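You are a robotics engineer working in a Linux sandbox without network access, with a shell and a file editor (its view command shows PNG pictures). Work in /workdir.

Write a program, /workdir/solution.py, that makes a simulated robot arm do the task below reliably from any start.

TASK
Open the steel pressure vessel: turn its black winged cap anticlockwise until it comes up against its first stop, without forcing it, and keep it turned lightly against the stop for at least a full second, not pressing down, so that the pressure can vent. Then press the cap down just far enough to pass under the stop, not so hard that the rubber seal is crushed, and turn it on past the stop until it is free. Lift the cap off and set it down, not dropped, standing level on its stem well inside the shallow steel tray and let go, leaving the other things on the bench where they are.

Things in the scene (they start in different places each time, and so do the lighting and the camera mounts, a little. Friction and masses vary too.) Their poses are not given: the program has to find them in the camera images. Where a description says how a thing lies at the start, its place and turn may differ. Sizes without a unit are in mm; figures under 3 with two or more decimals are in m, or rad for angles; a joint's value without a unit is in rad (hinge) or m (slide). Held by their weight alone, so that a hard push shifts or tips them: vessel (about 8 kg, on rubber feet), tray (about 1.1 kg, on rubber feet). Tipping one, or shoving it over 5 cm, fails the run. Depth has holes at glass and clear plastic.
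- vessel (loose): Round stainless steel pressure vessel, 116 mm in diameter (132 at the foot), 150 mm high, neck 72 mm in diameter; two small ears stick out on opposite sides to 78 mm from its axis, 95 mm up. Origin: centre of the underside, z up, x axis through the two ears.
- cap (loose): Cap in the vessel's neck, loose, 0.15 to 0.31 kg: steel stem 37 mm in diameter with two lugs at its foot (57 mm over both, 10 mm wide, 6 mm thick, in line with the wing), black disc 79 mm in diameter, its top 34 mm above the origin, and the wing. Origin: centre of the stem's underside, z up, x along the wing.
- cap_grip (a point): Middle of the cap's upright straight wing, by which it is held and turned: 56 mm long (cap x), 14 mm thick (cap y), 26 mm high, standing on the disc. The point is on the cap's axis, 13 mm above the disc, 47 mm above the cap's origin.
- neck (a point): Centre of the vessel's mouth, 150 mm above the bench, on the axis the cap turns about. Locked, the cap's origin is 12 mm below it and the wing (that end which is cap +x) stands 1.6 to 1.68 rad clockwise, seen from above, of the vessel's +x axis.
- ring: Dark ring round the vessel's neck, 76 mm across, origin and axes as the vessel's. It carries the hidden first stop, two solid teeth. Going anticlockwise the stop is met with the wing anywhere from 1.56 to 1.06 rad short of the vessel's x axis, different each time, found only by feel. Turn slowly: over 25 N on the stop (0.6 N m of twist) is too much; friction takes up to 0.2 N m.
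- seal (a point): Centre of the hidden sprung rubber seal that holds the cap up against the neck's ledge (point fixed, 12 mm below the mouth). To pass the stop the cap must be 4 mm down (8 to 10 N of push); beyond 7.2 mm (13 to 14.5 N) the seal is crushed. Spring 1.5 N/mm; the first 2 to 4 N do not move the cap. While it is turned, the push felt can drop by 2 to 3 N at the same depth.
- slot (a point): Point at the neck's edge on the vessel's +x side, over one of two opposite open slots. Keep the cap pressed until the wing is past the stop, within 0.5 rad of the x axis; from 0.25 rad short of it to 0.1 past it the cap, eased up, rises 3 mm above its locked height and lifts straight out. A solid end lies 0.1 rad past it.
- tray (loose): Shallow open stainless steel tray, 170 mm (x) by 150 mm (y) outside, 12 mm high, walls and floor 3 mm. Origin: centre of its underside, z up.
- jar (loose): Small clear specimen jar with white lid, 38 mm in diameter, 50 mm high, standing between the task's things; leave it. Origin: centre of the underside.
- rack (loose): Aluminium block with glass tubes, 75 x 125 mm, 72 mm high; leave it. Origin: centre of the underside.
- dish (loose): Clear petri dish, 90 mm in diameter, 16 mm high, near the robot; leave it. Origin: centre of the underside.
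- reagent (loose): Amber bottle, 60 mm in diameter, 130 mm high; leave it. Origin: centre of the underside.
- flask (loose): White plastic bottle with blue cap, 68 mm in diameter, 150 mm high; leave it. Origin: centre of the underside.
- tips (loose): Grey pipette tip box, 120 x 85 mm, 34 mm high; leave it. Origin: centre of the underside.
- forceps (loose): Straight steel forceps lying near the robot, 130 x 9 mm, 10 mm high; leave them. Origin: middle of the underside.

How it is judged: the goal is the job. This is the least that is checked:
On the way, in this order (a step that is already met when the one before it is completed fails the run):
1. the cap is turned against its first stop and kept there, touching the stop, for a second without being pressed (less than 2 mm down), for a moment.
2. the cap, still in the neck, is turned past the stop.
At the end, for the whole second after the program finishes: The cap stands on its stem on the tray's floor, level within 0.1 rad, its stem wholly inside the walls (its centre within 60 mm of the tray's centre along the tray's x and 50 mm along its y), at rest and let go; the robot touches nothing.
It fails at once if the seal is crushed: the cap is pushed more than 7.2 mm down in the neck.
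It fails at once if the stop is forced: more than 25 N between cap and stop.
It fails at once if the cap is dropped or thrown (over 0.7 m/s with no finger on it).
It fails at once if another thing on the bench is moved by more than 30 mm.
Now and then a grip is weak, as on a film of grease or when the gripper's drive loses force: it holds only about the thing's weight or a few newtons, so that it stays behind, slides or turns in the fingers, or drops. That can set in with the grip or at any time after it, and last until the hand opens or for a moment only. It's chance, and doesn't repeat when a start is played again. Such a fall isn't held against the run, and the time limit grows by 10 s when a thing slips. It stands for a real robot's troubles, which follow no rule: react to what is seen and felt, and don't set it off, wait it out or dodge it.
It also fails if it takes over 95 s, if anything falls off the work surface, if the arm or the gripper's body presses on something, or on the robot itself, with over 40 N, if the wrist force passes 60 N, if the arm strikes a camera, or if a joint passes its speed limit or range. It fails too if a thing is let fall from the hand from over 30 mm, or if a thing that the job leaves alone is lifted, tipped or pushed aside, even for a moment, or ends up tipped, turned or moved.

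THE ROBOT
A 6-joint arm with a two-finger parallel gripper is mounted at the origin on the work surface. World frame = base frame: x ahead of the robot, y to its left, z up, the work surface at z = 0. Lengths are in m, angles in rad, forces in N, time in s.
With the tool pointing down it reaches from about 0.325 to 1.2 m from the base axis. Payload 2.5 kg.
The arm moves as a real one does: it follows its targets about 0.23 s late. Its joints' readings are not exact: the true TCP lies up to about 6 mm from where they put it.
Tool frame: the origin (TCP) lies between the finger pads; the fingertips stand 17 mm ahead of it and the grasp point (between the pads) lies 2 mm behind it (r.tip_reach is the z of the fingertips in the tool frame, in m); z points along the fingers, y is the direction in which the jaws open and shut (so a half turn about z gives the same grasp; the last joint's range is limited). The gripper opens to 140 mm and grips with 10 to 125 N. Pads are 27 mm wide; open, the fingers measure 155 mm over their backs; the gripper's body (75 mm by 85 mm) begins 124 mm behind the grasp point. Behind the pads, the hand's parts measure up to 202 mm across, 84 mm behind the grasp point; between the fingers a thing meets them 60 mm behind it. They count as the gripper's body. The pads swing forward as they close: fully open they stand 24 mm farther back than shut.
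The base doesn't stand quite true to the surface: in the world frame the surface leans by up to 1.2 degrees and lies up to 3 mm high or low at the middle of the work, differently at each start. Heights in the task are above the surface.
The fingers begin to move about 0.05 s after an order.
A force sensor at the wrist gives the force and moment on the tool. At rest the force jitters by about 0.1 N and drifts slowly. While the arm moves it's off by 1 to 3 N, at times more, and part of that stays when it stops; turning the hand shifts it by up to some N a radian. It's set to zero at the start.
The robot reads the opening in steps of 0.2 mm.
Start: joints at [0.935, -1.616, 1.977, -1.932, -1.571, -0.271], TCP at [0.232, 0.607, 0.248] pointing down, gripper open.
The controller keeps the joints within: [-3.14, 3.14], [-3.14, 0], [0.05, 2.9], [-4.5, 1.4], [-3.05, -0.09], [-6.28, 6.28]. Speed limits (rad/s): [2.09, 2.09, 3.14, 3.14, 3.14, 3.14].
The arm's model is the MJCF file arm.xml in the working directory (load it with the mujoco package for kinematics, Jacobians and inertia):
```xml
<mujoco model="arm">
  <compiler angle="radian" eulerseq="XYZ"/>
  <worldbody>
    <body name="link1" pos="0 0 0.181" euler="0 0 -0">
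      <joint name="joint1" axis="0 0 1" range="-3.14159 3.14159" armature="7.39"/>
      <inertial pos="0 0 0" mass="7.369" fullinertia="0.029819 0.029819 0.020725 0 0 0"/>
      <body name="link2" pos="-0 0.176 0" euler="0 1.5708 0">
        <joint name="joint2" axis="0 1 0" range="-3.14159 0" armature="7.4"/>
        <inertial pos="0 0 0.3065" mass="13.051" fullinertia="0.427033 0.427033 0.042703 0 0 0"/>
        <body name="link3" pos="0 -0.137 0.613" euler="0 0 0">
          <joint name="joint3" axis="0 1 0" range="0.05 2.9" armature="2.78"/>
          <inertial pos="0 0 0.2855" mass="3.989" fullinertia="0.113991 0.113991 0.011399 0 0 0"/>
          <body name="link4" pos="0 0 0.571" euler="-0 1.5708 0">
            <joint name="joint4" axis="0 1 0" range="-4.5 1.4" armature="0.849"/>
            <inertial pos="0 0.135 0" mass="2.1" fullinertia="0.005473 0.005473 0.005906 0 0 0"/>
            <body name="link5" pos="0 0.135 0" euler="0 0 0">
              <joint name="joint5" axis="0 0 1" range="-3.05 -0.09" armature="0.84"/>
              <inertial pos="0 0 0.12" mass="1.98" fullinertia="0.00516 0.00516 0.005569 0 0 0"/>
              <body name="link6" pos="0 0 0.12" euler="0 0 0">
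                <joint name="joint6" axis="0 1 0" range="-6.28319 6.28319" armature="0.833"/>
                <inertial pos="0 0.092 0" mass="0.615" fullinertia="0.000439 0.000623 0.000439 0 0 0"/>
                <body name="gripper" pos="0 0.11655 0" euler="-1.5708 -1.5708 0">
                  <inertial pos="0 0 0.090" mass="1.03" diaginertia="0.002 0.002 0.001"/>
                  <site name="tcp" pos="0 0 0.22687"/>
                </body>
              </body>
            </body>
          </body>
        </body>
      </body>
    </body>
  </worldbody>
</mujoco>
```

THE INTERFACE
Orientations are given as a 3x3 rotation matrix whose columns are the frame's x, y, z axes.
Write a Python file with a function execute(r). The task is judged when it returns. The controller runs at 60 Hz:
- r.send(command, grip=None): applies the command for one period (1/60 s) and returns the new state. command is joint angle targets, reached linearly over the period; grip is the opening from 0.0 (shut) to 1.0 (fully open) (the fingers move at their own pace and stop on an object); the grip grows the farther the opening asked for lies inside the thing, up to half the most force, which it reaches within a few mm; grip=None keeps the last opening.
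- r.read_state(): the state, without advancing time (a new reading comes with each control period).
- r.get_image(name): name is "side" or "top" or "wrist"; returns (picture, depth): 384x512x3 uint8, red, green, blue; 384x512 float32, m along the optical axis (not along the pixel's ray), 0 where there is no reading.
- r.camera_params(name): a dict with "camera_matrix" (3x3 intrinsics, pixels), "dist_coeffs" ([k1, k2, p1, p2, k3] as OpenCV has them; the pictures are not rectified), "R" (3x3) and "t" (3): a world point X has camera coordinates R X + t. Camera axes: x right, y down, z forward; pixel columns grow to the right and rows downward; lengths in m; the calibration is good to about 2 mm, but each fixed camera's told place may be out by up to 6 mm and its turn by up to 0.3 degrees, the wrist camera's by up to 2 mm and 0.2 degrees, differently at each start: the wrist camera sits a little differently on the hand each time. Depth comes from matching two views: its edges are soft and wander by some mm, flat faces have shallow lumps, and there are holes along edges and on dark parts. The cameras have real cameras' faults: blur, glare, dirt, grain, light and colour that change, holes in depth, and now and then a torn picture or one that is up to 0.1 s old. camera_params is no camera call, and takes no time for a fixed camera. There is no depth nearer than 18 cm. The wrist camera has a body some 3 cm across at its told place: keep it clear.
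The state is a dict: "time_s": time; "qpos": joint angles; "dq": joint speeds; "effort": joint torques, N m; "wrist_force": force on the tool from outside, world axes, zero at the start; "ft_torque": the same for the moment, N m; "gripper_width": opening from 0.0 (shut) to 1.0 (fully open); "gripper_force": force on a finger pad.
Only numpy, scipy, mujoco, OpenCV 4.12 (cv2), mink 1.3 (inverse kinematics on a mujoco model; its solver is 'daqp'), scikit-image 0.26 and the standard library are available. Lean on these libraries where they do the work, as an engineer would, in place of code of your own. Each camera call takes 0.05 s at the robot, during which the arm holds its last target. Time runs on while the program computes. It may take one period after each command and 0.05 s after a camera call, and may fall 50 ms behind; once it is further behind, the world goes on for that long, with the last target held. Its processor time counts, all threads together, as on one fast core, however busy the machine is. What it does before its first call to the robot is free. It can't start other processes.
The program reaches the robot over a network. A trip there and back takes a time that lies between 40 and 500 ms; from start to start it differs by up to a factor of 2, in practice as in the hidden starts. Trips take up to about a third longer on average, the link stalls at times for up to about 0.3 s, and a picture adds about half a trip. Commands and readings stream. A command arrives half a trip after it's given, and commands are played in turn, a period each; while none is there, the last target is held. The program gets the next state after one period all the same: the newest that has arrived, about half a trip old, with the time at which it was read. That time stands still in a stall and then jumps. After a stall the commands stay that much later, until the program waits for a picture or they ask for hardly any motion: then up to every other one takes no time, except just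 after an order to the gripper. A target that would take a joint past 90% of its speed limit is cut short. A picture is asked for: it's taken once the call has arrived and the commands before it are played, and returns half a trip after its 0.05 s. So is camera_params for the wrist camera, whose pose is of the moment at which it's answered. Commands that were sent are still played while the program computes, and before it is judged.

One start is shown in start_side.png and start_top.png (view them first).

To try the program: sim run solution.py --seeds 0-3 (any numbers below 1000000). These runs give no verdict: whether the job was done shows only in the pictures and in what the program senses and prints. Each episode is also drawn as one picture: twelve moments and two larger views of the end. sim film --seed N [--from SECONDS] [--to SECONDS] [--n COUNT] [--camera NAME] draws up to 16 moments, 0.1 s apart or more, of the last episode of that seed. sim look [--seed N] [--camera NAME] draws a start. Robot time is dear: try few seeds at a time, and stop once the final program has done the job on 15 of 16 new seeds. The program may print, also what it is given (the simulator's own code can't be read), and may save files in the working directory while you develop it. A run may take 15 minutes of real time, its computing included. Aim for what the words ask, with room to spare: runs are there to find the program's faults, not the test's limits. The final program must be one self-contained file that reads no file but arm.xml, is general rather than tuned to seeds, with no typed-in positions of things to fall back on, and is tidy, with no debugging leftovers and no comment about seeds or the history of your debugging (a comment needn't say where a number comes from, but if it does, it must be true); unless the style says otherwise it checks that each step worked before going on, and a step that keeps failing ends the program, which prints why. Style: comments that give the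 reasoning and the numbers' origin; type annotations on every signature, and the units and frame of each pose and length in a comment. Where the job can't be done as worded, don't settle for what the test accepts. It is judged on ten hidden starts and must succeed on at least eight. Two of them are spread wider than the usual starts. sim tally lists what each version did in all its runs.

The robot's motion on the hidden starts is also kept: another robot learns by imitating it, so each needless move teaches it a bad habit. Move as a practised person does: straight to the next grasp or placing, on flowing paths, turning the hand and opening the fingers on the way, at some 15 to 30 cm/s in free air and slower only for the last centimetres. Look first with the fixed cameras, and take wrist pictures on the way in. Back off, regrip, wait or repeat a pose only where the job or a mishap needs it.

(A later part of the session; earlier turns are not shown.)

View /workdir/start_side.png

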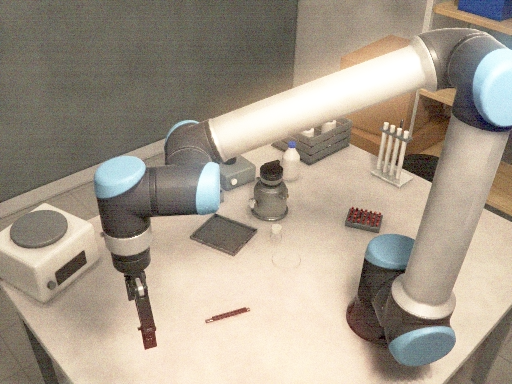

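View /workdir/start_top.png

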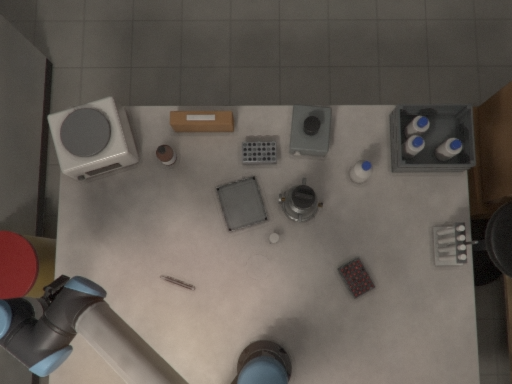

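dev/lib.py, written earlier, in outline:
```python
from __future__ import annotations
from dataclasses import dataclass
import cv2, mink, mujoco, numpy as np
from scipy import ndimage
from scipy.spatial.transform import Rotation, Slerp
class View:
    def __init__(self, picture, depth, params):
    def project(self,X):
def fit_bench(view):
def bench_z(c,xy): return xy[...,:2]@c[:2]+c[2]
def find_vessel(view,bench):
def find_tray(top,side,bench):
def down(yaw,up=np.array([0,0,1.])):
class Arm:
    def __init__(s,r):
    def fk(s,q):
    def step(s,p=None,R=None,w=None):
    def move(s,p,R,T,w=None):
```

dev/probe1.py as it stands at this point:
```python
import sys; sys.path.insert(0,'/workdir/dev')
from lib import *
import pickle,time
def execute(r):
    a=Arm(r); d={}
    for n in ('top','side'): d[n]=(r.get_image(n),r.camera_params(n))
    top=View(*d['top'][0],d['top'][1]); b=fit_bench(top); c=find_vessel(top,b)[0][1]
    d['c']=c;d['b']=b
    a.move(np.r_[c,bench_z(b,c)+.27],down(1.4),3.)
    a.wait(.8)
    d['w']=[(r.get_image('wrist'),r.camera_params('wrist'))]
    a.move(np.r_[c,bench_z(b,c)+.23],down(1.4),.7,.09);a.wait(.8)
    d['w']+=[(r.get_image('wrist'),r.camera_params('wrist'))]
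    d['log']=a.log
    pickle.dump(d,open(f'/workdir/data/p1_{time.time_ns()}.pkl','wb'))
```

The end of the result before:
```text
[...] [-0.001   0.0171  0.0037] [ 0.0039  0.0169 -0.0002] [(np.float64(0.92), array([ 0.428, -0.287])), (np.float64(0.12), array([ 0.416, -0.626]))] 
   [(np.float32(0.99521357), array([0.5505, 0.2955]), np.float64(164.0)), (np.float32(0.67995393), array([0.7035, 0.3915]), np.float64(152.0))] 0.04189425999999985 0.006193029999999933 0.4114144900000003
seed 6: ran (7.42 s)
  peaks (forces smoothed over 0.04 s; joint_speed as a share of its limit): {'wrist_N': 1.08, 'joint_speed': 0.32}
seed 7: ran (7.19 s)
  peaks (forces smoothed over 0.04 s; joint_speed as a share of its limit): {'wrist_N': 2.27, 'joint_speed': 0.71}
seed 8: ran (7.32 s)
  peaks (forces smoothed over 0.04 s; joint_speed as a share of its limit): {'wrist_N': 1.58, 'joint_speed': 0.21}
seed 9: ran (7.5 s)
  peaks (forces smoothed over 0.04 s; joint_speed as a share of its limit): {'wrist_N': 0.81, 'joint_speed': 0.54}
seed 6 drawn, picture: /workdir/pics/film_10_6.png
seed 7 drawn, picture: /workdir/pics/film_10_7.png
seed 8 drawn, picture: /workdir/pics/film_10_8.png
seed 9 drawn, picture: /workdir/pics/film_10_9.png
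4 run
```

```bash
cd /workdir; cat > dev/t2.py <<'E'
import sys; sys.path.insert(0,'dev')
from lib import *
import pickle,glob,time
rows=[]
for f in sorted(glob.glob('data/p1*')):
    d=pickle.load(open(f,'rb')); row=[]
    for w in d['w']:
        v=View(*w[0],w[1]); b=fit_bench(v); print(b.round(4),d['b'].round(4),bench_z(b,d['c']),bench_z(d['b'],d['c']))
        h=v.points[...,2]-bench_z(b,v.points)
        c=cv2.applyColorMap(np.clip((h-.14)/.07*255,0,255).astype(np.uint8),cv2.COLORMAP_TURBO);c[~v.valid]=0
        u0,v0=v.project(np.r_[d['c'],.18]).astype(int)
        for x in (v.picture[...,::-1],c): row.append(cv2.resize(x[v0-110:v0+110,u0-110:u0+110],(440,440),interpolation=cv2.INTER_NEAREST))
    rows.append(np.hstack(row))
cv2.imwrite('pics/a.png',np.vstack(rows))
E
python dev/t2.py; python -c "import matplotlib; print(matplotlib.__version__)"
```

View /workdir/pics/a.png

```text
[ 0.0194  0.0105 -0.0064] [ 0.0124  0.0159 -0.0016] -0.0005889564895471327 0.00019935761087808753
[ 0.0193  0.0103 -0.0065] [ 0.0124  0.0159 -0.0016] -0.0006066298802396859 0.00019935761087808753
[0.0012 0.0043 0.0006] [-0.0068 -0.0021  0.0097] 0.0026684655741741883 0.0052584769182321914
[0.0012 0.0045 0.0005] [-0.0068 -0.0021  0.0097] 0.0025785433212404834 0.0052584769182321914
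[-0.0073  0.0062  0.0102] [-0.0141 -0.0002  0.0153] 0.006456680044353744 0.006419246308349138
[-0.0069  0.0069  0.0096] [-0.0141 -0.0002  0.0153] 0.006290422733320833 0.006419246308349138
[-0.0026 -0.0059  0.0007] [-0.0121 -0.0068  0.0091] 3.660393187295192e-05 0.003522431032942643
[-0.0025 -0.0057  0.0009] [-0.0121 -0.0068  0.0091] 0.00023725002594876445 0.003522431032942643
Traceback (most recent call last):
  File "<string>", line 1, in <module>
    import matplotlib; print(matplotlib.__version__)
    ^^^^^^^^^^^^^^^^^
ModuleNotFoundError: No module named 'matplotlib'
```

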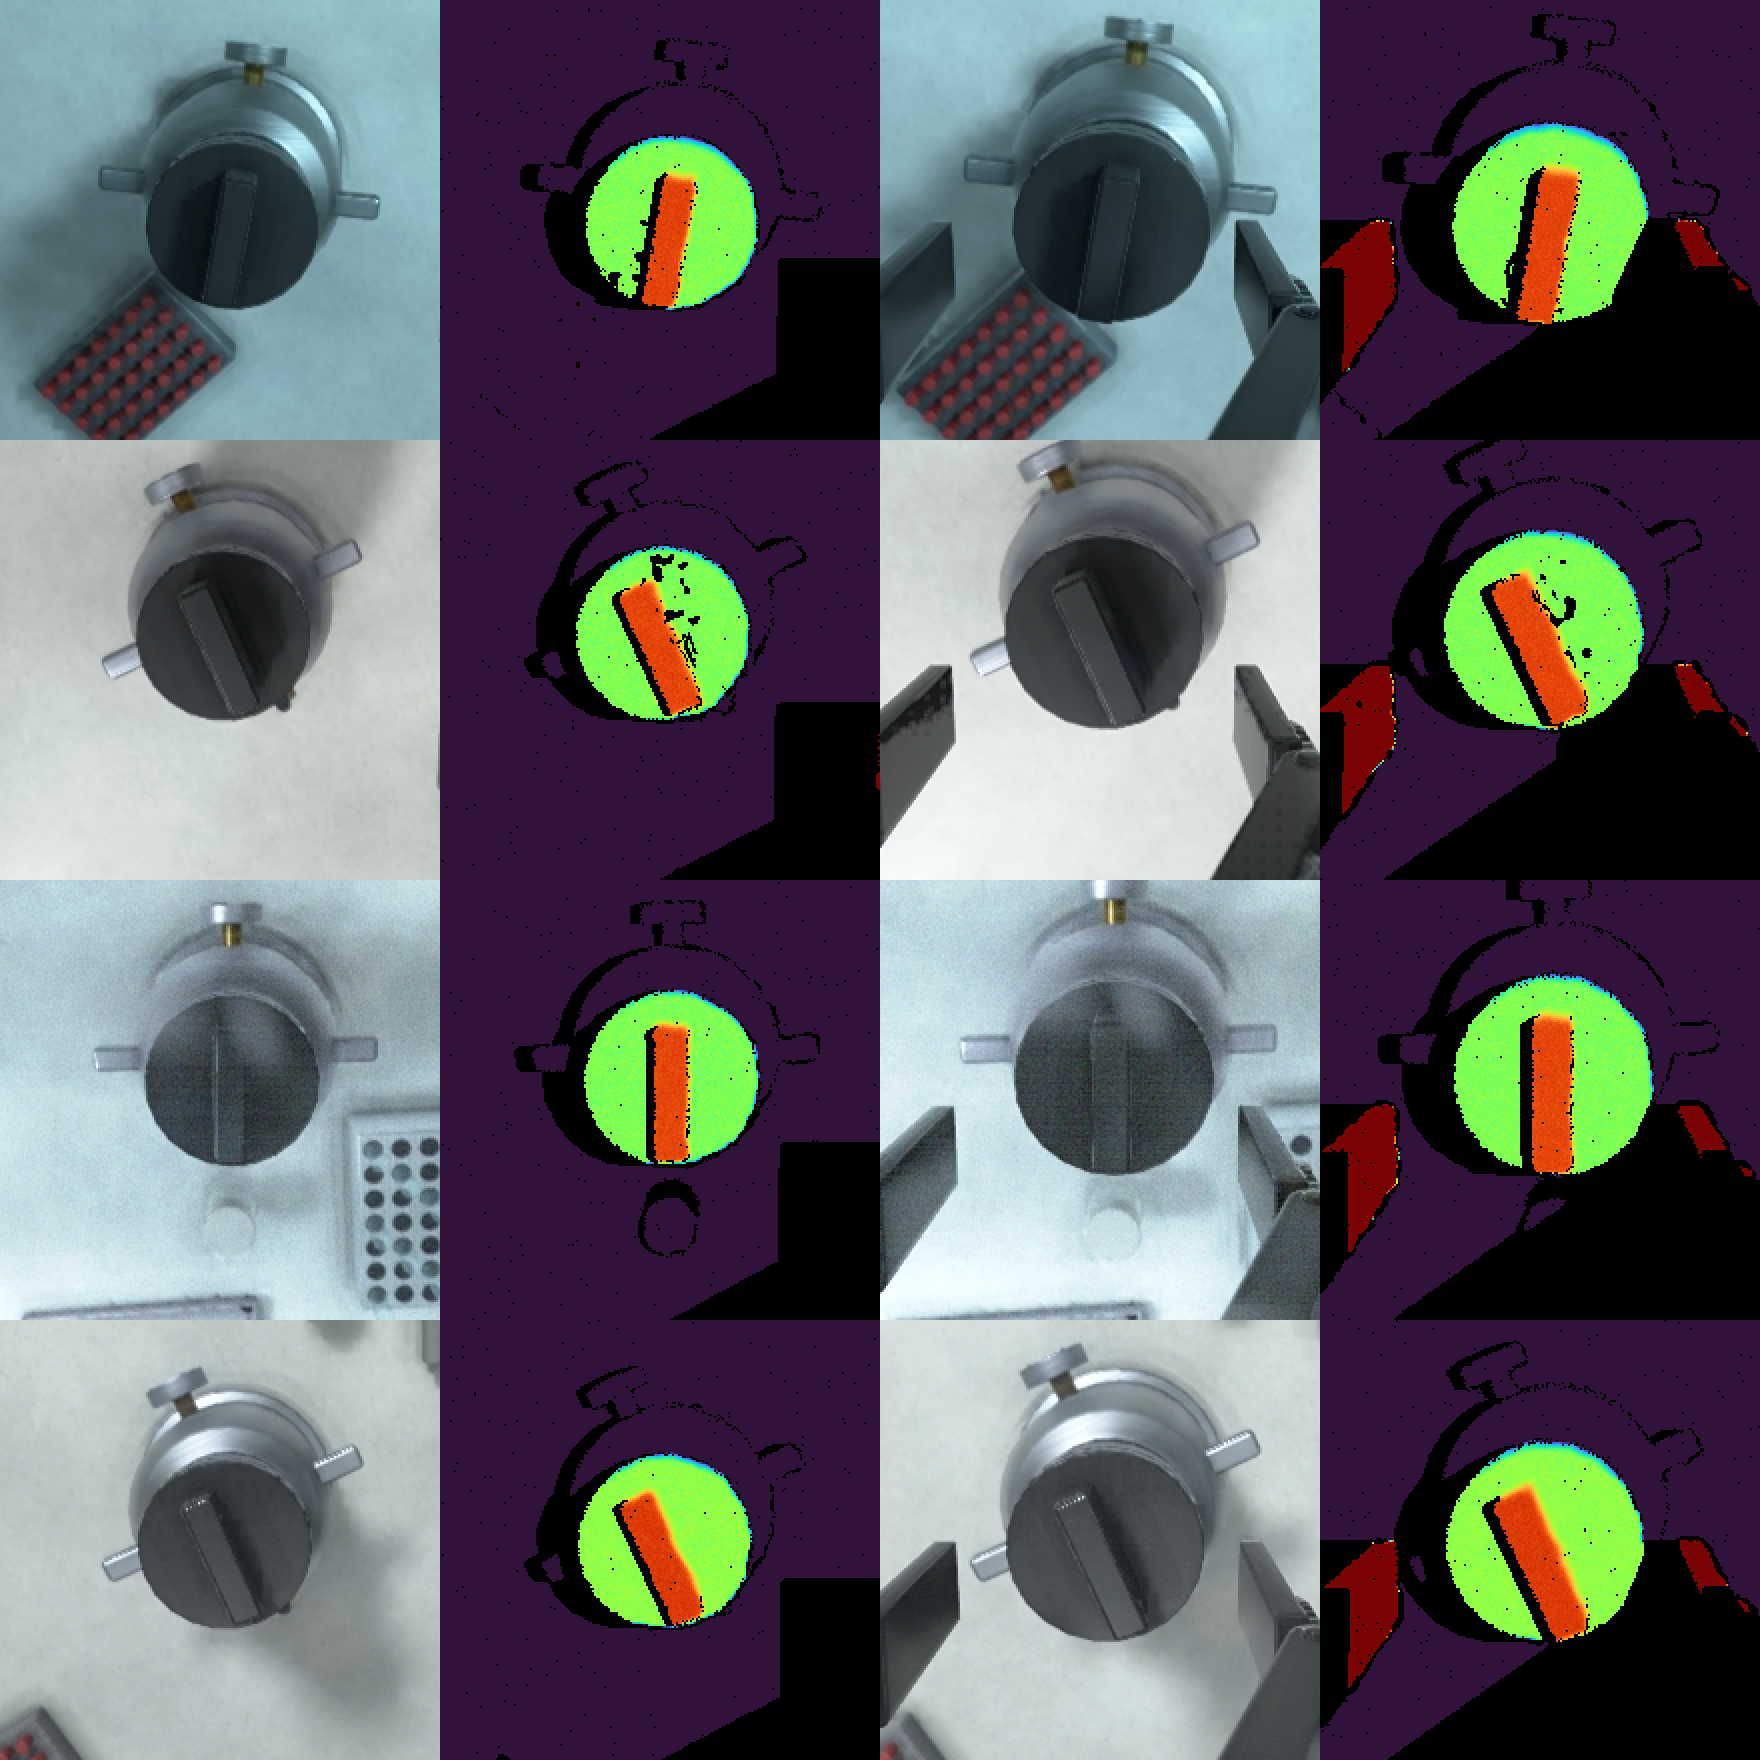

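```bash
cd /workdir; cat >> dev/lib.py <<'E'
def find_cap(v,guess):
    b=fit_bench(v); P=v.points[v.valid]; h=P[:,2]-bench_z(b,P)
    near=np.linalg.norm(P[:,:2]-guess,axis=1)<.06
    disc=near&(np.abs(h-.172)<.007)
    hd=np.median(h[disc])
    g=cv2.GaussianBlur(np.log(v.picture.astype(np.float32).mean(2)+8),(0,0),.7)
    a=np.linspace(0,2*np.pi,90,endpoint=False); dirs=np.c_[np.cos(a),np.sin(a)]
    def sample(xy,hh):
        return cv2.remap(g,v.project(np.concatenate([xy,bench_z(b,xy)[...,None]+hh],-1)),None,cv2.INTER_LINEAR)
    c=np.array(guess)
    for span,st,w in ((.024,.002,.002),(.003,.00025,.0008)):
        o=np.arange(-span,span+1e-9,st); C=c+np.dstack(np.meshgrid(o,o)).reshape(-1,2)
        s=np.clip(sample(C[:,None]+dirs*(.0395+w),hd-.001)-sample(C[:,None]+dirs*(.0395-w),hd-.001),-.1,.5).mean(1)
        c=C[s.argmax()]
    d=P[:,:2]-c; rad=np.linalg.norm(d,axis=1)
    wing=(rad<.035)&(np.abs(h-hd-.026)<.004)
    wc=d[wing].mean(0); e=np.linalg.eigh(np.cov(d[wing].T))[1][:,1]
    ear=(rad>.063)&(rad<.078)&(h>.088)&(h<.112)
    z=np.exp(2j*np.arctan2(d[ear,1],d[ear,0]))
    wy=np.arctan2(e[1],e[0])%np.pi
    k=np.abs(np.angle(z*np.exp(-2j*(wy+1.64))))<.5
    ex=np.array([np.cos(wy+1.64),np.sin(wy+1.64)])
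    ea=[np.angle((z[k&(sg*d[ear]@ex>0)]).mean()*np.exp(-2j*wy))/2%np.pi for sg in(1,-1)]
    return dict(c=c,z=bench_z(b,c)+hd,hd=hd,score=s.max(),wc=wc,yaw=wy,ear=ea,eh=np.median(h[ear][k]),b=b,n=(disc.sum(),wing.sum(),k.sum(),ear.sum()))
E
cat > dev/t3.py <<'E'
import sys; sys.path.insert(0,'dev')
from lib import *
import pickle,glob,time
for f in sorted(glob.glob('data/p1*')):
    d=pickle.load(open(f,'rb'));print(d['c'])
    for w in d['w']:
        v=View(*w[0],w[1]); print({k:np.round(x,4).tolist() for k,x in find_cap(v,d['c']).items()})
L=d['log']
print([ (round(l['time_s'],2),round(l['pc'][2]*1e3,1),round(l['pose'][0][2]*1e3,1),round(l['gripper_width']*140,1)) for l in L[-92::4]].__repr__().replace('np.float64',''))
E
python dev/t3.py
cat > dev/plot.py <<'E'
import numpy as np,cv2,pickle,sys
def plot(panels,t,tags,out,W=1600,H=190):
    ims=[];cols=[(0,0,220),(0,150,0),(220,0,0),(0,0,0),(0,160,220),(200,0,200)]
    X=(60+(t-t[0])/(t[-1]-t[0])*(W-70))
    for name,ys in panels:
        im=np.full((H,W,3),255,np.uint8); ys=np.array(ys,float); lo,hi=ys.min(),ys.max(); hi+=1e-9
        st=10**np.floor(np.log10((hi-lo)/3)); st*=[1,2,5][int(np.searchsorted([7,15],(hi-lo)/st))]
        Y=lambda y:H-12-(y-lo)/(hi-lo)*(H-26)
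        for g in np.arange(np.ceil(lo/st)*st,hi,st):
            cv2.line(im,(55,int(Y(g))),(W,int(Y(g))),(220,)*3); cv2.putText(im,f'{round(g,6):g}',(0,int(Y(g))+4),0,.4,(0,0,0))
        for g in np.arange(np.ceil(t[0]),t[-1]):
            x=int(np.interp(g,t,X)); cv2.line(im,(x,0),(x,H),(235,)*3); cv2.putText(im,f'{g:g}',(x,H-1),0,.35,(0,0,0))
        for i in range(1,len(t)):
            if tags[i]!=tags[i-1]:
                cv2.line(im,(int(X[i]),0),(int(X[i]),H),(150,)*3)
                if not ims: cv2.putText(im,tags[i],(int(X[i]),25+i%4*12),0,.4,(0,0,0))
        for y,c in zip(ys,cols): cv2.polylines(im,[np.c_[X,Y(y)].astype(np.int32)],False,c,1,cv2.LINE_AA)
        cv2.putText(im,name,(70,12),0,.5,(0,0,0)); ims.append(im)
    cv2.imwrite(out,np.vstack(ims))
def plotlog(L,out):
    t=np.array([l['time_s'] for l in L]); g=lambda k:np.array([l[k] for l in L])
    p=np.array([l['pose'][0] for l in L]);R=np.array([l['pose'][1] for l in L]);pc=g('pc');Rc=g('Rc')
    yaw=lambda R:np.unwrap(np.arctan2(R[:,1,0],R[:,0,0]))
    F=g('wrist_force');T=g('ft_torque')
    plot([('yaw cmd, meas',[yaw(Rc)-yaw(Rc)[0],yaw(R)-yaw(Rc)[0]]),('Tz',[T[:,2]]),('z mm',[(pc[:,2]-pc[0,2])*1e3,(p[:,2]-pc[0,2])*1e3]),('Fz',[F[:,2]]),('xy mm',np.r_[(pc-pc[0])[:,:2].T,(p-pc[0])[:,:2].T]*1e3),('Fxy',F[:,:2].T),('Txy',T[:,:2].T),('width',[np.minimum(g('gripper_width')*140,22),np.clip(g('wc')*1e3,5,22)]),('gripF',[g('gripper_force')])],t,g('tag'),out)
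E
cat > dev/probe2.py <<'E'
import sys; sys.path.insert(0,'/workdir/dev')
from lib import *
import pickle,time
def execute(r):
    a=Arm(r); d={}
    for n in ('top','side'): d[n]=(r.get_image(n),r.camera_params(n))
    top=View(*d['top'][0],d['top'][1]); b=fit_bench(top); c=find_vessel(top,b)[0][1]
    d['c']=c;d['b']=b
    a.move(np.r_[c,bench_z(b,c)+.26],down(1.4),3.,.1)
    a.wait(.5)
    d['w']=[(r.get_image('wrist'),r.camera_params('wrist'))]
    f=find_cap(View(*d['w'][0][0],d['w'][0][1]),c); print(f)
    up=np.r_[-f['b'][:2],1]; yaw=f['yaw']; p=np.r_[f['c'],f['z']]+up*.020
    a.move(p,down(yaw,up),1.2,.04);a.wait(.5); a.log.clear()
    a.wait(.3);F0=a.state['wrist_force'];T0=np.mean([l['ft_torque'] for l in a.log],0)
    a.tag='close';a.step(w=.02);a.wait(.4)
    for w in np.linspace(.02,.008,150): a.step(w=w)
    a.wait(.5)
    R=a.R
    for n,dp in (('x',R[:,0]*.001),('y',R[:,1]*.001)):
        a.tag=n
        a.move(p+dp,R,.6);a.wait(.4);a.move(p-dp,R,1);a.wait(.4);a.move(p,R,.6);a.wait(.4)
    def comply(g=1e-4):
        dF=a.state['wrist_force']-F0; p[:2]+=np.clip(dF[:2]*g,-.003,.003)*DT
    a.tag='centre'
    for i in range(120): comply(); a.step(p)
    a.tag='turn'
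    for i in range(60*15):
        comply(); yaw+=.05*DT; a.step(p,down(yaw,up))
        if np.mean([l['ft_torque'][2] for l in a.log[-3:]])-T0[2]<-.3: break
    a.tag='hold';a.wait(1.5)
    a.tag='back'
    for i in range(40): comply(); yaw-=.05*DT; a.step(p,down(yaw,up))
    a.tag='press'
    for i in range(60*5):
        comply(); p-=up*.002*DT; a.step(p)
        if a.state['wrist_force'][2]-F0[2]>10.3: break
    a.wait(.6);a.tag='on'
    while yaw<f['yaw']+1.55:
        comply(); yaw+=(.05 if a.tag=='on' else .25)*DT; a.step(p,down(yaw,up))
        if sum(l['tag']=='on' for l in a.log[-130:])>120:a.tag='on2'
        if np.mean([l['ft_torque'][2] for l in a.log[-3:]])-T0[2]<-.4: break
    a.wait(.5);a.tag='up'
    for i in range(60*4):
        comply(); p+=up*.005*DT; a.step(p)
        if a.state['wrist_force'][2]-F0[2]<-8: break
    a.wait(.5)
    d['log']=a.log
    d['w']+=[(r.get_image('wrist'),r.camera_params('wrist'))]
    pickle.dump(d,open(f'/workdir/data/p2_{time.time_ns()}.pkl','wb'))
E
sim run dev/probe2.py --seeds 3; python -c "
import sys;sys.path.insert(0,'dev')
from plot import *;import glob
plotlog(pickle.load(open(sorted(glob.glob('data/p2*'))[-1],'rb'))['log'],'pics/a.png')"
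```

View /workdir/pics/a.png

```text
[ 0.41957712 -0.21592773]
{'c': [0.4223, -0.2224], 'z': 0.1718, 'hd': 0.1724, 'score': 0.375, 'wc': [-0.0005, 0.001], 'yaw': 1.222, 'ear': [1.6084, 1.6664], 'eh': 0.1, 'b': [0.0194, 0.0105, -0.0064], 'n': [4084, 959, 290, 291]}
{'c': [0.4221, -0.2224], 'z': 0.1717, 'hd': 0.1724, 'score': 0.38929998874664307, 'wc': [-0.0001, 0.0019], 'yaw': 1.221, 'ear': [1.6092, 1.672], 'eh': 0.1, 'b': [0.0193, 0.0103, -0.0065], 'n': [5125, 1307, 363, 363]}
[0.56426074 0.31888078]
{'c': [0.5668, 0.3281], 'z': 0.1749, 'hd': 0.1722, 'score': 0.3962000012397766, 'wc': [-0.0001, 0.0017], 'yaw': 1.7969, 'ear': [1.6063, 1.6428], 'eh': 0.0995, 'b': [0.0012, 0.0043, 0.0006], 'n': [3897, 1051, 251, 252]}
{'c': [0.5665, 0.3279], 'z': 0.1748, 'hd': 0.1722, 'score': 0.4318999946117401, 'wc': [-0.0, 0.0014], 'yaw': 1.8146, 'ear': [1.5827, 1.6248], 'eh': 0.0996, 'b': [0.0012, 0.0045, 0.0005], 'n': [5194, 1407, 272, 272]}
[0.63065919 0.14031771]
{'c': [0.6367, 0.1471], 'z': 0.1785, 'hd': 0.1721, 'score': 0.376800000667572, 'wc': [0.0005, 0.0015], 'yaw': 1.3924, 'ear': [1.5974, 1.6354], 'eh': 0.0998, 'b': [-0.0073, 0.0062, 0.0102], 'n': [4280, 1017, 293, 293]}
{'c': [0.6364, 0.1468], 'z': 0.1784, 'hd': 0.1721, 'score': 0.4025999903678894, 'wc': [0.0005, 0.0013], 'yaw': 1.3901, 'ear': [1.5931, 1.6412], 'eh': 0.0998, 'b': [-0.0069, 0.0069, 0.0096], 'n': [5489, 1396, 363, 363]}
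[ 0.52628938 -0.12344804]
{'c': [0.527, -0.1282], 'z': 0.1736, 'hd': 0.1735, 'score': 0.3492000102996826, 'wc': [0.0001, 0.0014], 'yaw': 1.8097, 'ear': [1.594, 1.6165], 'eh': 0.1004, 'b': [-0.0026, -0.0059, 0.0007], 'n': [4135, 1055, 234, 236]}
{'c': [0.5265, -0.1284], 'z': 0.1738, 'hd': 0.1736, 'score': 0.3885999917984009, 'wc': [0.0, 0.0023], 'yaw': 1.7989, 'ear': [1.5993, 1.6236], 'eh': 0.1005, 'b': [-0.0025, -0.0057, 0.0009], 'n': [5238, 1381, 245, 245]}
[(4.09, (273.5), (273.5), 140.0), (4.44, (273.4), (273.5), 140.0), (4.51, (272.1), (273.5), 140.0), (4.58, (268.9), (273.5), 130.1), (4.64, (263.7), (273.4), 113.5), (4.71, (257.1), (273.0), 96.8), (4.78, (250.0), (271.6), 90.2), (4.84, (243.4), (269.2), 90.0), (4.91, (238.2), (265.4), 90.0), (4.97, (234.9), (260.4), 90.0), (5.04, (233.7), (254.7), 90.0), (5.11, (233.5), (248.9), 90.0), (5.17, (233.5), (244.5), 90.0), (5.24, (233.5), (240.0), 90.0), (5.31, (233.5), (237.4), 90.0), (5.38, (233.5), (235.8), 90.0), (5.44, (233.5), (234.8), 90.0), (5.51, (233.5), (234.3), 90.0), (5.58, (233.5), (233.9), 90.0), (5.64, (233.5), (233.8), 90.0), (5.7, (233.5), (233.7), 90.0), (5.78, (233.5), (233.6), 90.0), (5.84, (233.5), (233.6), 90.0)]
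seed 3: ran (43.47 s, 0.13 s of it while the program computed)
  peaks (forces smoothed over 0.04 s; joint_speed as a share of its limit): {'wrist_N': 10.99, 'joint_speed': 0.66}
  printed:
    {'c': array([ 0.53448244, -0.27175622]), 'z': np.float64(0.17178004407326172), 'hd': np.float64(0.1723028853269617), 'score': np.float32(0.38892466), 'wc': array([-0.00061658,  0.00159248]), 'yaw': np.float64(1.5970274970637697), 'ear': [np.float64(1.597984967449348), np.float64(1.6383675655007677)], 'eh': np.float64(0.09976993206181048), 'b': array([ 0.02808402,  0.00207628, -0.01496901]), 'n': (np.int64(4130), np.int64(1097), np.int64(284), np.int64(286))}
seed 3 drawn, picture: /workdir/pics/film_11_3.png
1 run
```

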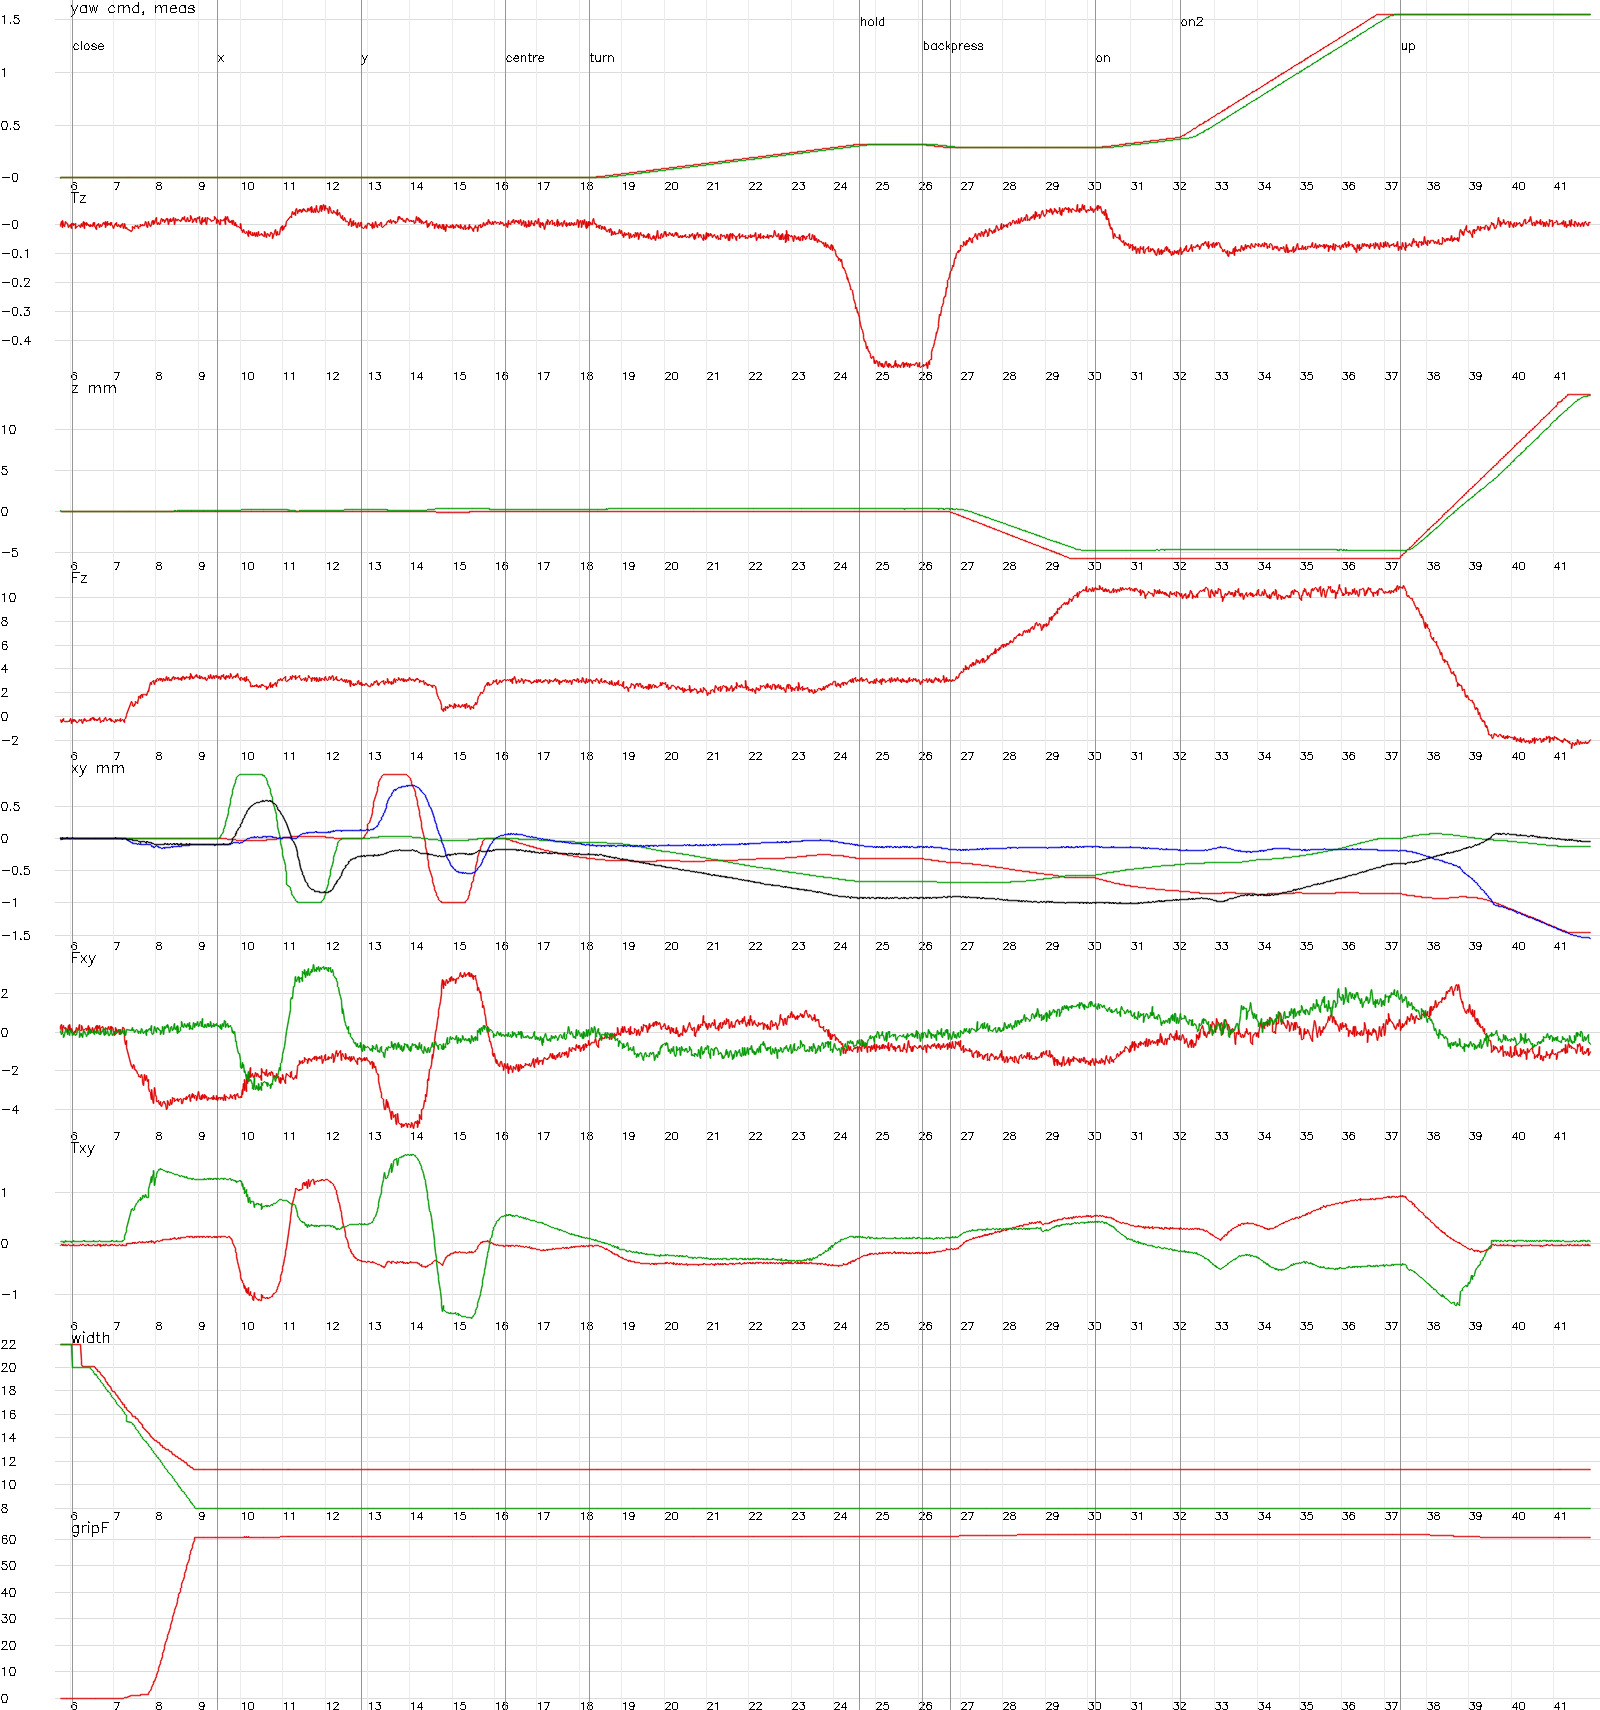

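```bash
cd /workdir; cat > dev/t4.py <<'E'
import sys; sys.path.insert(0,'dev')
from lib import *
import pickle,glob,time
for f in sorted(glob.glob('data/p0*')):
    d=pickle.load(open(f,'rb')); print([fit_bench(View(*d[n][0],d[n][1])).round(4) for n in('top','side','wrist')])
for f in sorted(glob.glob('data/p[12]*')):
    d=pickle.load(open(f,'rb')); v=View(*d['top'][0],d['top'][1]); P=v.points[v.valid]; h=P[:,2]-bench_z(d['b'],P); D=P[:,:2]-d['c']
    k=(np.linalg.norm(D,axis=1)<.035)&(h>.15); D=D[k];h=h[k]; w=np.clip(h-np.median(h),0,None)
    e=np.linalg.eigh(np.cov(D.T,aweights=w))[1][:,1]
    print(np.arctan2(e[1],e[0])%np.pi,find_cap(View(*d['w'][0][0],d['w'][0][1]),d['c'])['yaw'])
row=[]
for w in d['w']:
    v=View(*w[0],w[1]);b=fit_bench(v);print(b)
    c=cv2.applyColorMap(np.clip((v.depth-.18)/.1*255,0,255).astype(np.uint8),cv2.COLORMAP_TURBO);c[~v.valid]=0
    e=cv2.applyColorMap(np.clip((v.points[...,2]-bench_z(b,v.points)+.004)/.008*255,0,255).astype(np.uint8),cv2.COLORMAP_TURBO);e[~v.valid]=0
    row.append(np.hstack([v.picture[...,::-1],c,e]))
cv2.imwrite('pics/a.png',np.vstack(row))
L=d['log'];yaw=lambda R:np.arctan2(R[1,0],R[0,0])
for l in L[::8]:
    if 23.3<l['time_s']<25.6: print(round(l['time_s'],2),round(yaw(l['Rc']),4),round(yaw(l['pose'][1]),4),round(l['ft_torque'][2],3))
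E
python dev/t4.py
cat > dev/drop.py <<'E'
import mujoco,numpy as np,collections
for ms,md,mw in ((.15,.05,.02),(.07,.11,.04)):
  m=mujoco.MjModel.from_xml_string(f'''<mujoco><option timestep=".001"/><default><geom solref=".005 1" friction=".6 .005 .0005" condim="6"/></default><worldbody><geom type="plane" size="1 1 1"/><body><freejoint/>
<geom type="cylinder" size=".0185 .012" pos="0 0 .012" mass="{ms}"/><geom type="box" size=".0285 .005 .003" pos="0 0 .003" mass=".01"/><geom type="cylinder" size=".0395 .005" pos="0 0 .029" mass="{md}"/><geom type="box" size=".028 .007 .013" pos="0 0 .047" mass="{mw}"/></body></worldbody></mujoco>''')
  rng=np.random.default_rng(0)
  for tilt in (.1,.4):
    c=collections.Counter()
    for i in range(60):
        d=mujoco.MjData(m);d.qpos[2]=.17;d.qpos[4:7]=rng.normal(0,tilt/2,3);d.qvel[:2]=rng.normal(0,.2,2);d.qvel[3:]=rng.normal(0,1,3)
        mujoco.mj_step(m,d,3000);c[int(round(np.degrees(np.arccos(np.clip(d.xmat[1][8],-1,1)))/5)*5)]+=1
    print(ms,tilt,sorted(c.items()))
E
python dev/drop.py
```

View /workdir/pics/a.png

```text
[array([ 0.019 ,  0.0022, -0.0094]), array([ 0.0229, -0.0001, -0.0103]), array([ 0.0176,  0.0149, -0.0144])]
[array([-0.0007,  0.0123,  0.0083]), array([-0.0007,  0.01  , -0.007 ]), array([-0.0035,  0.0212,  0.0007])]
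[array([0.0075, 0.0145, 0.0016]), array([ 0.0083,  0.016 , -0.0012]), array([ 0.0047,  0.0231, -0.0053])]
[array([-0.0178,  0.0031,  0.0169]), array([-0.0162, -0.0044,  0.0082]), array([-0.018 ,  0.0082,  0.0066])]
[array([-0.0131, -0.0042,  0.0083]), array([-0.0089, -0.0026, -0.0043]), array([-0.0132,  0.0057,  0.0046])]
[array([-0.001 ,  0.0171,  0.0037]), array([ 0.0039,  0.0169, -0.0002]), array([-0.0002,  0.0268, -0.0052])]
1.3564363529322636 1.2220242188255832
1.7151398995813703 1.7969074934186575
1.5113529187411179 1.3923631195415014
1.9195278148249546 1.8097037061113663
1.591973570333847 1.5970274970637697
[ 0.02808402  0.00207628 -0.01496901]
[ 0.03203382  0.00247655 -0.01693911]
23.34 1.8519 1.8372 -0.052
23.48 1.8585 1.8439 -0.048
23.6 1.8652 1.8501 -0.048
23.74 1.8719 1.8572 -0.063
23.88 1.8785 1.8638 -0.074
24.01 1.8852 1.8705 -0.083
24.13 1.8918 1.8767 -0.118
24.27 1.8985 1.8838 -0.162
24.41 1.9052 1.8904 -0.222
24.54 1.9118 1.8971 -0.286
24.68 1.9143 1.9037 -0.364
24.81 1.9143 1.9095 -0.421
24.94 1.9143 1.9124 -0.452
25.07 1.9143 1.9135 -0.471
25.21 1.9143 1.9139 -0.487
25.33 1.9143 1.914 -0.483
25.48 1.9143 1.914 -0.486
0.15 0.1 [(0, 38), (50, 22)]
0.15 0.4 [(0, 40), (50, 18), (140, 2)]
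0.07 0.1 [(0, 33), (50, 20), (140, 7)]
0.07 0.4 [(0, 26), (50, 29), (140, 5)]
```

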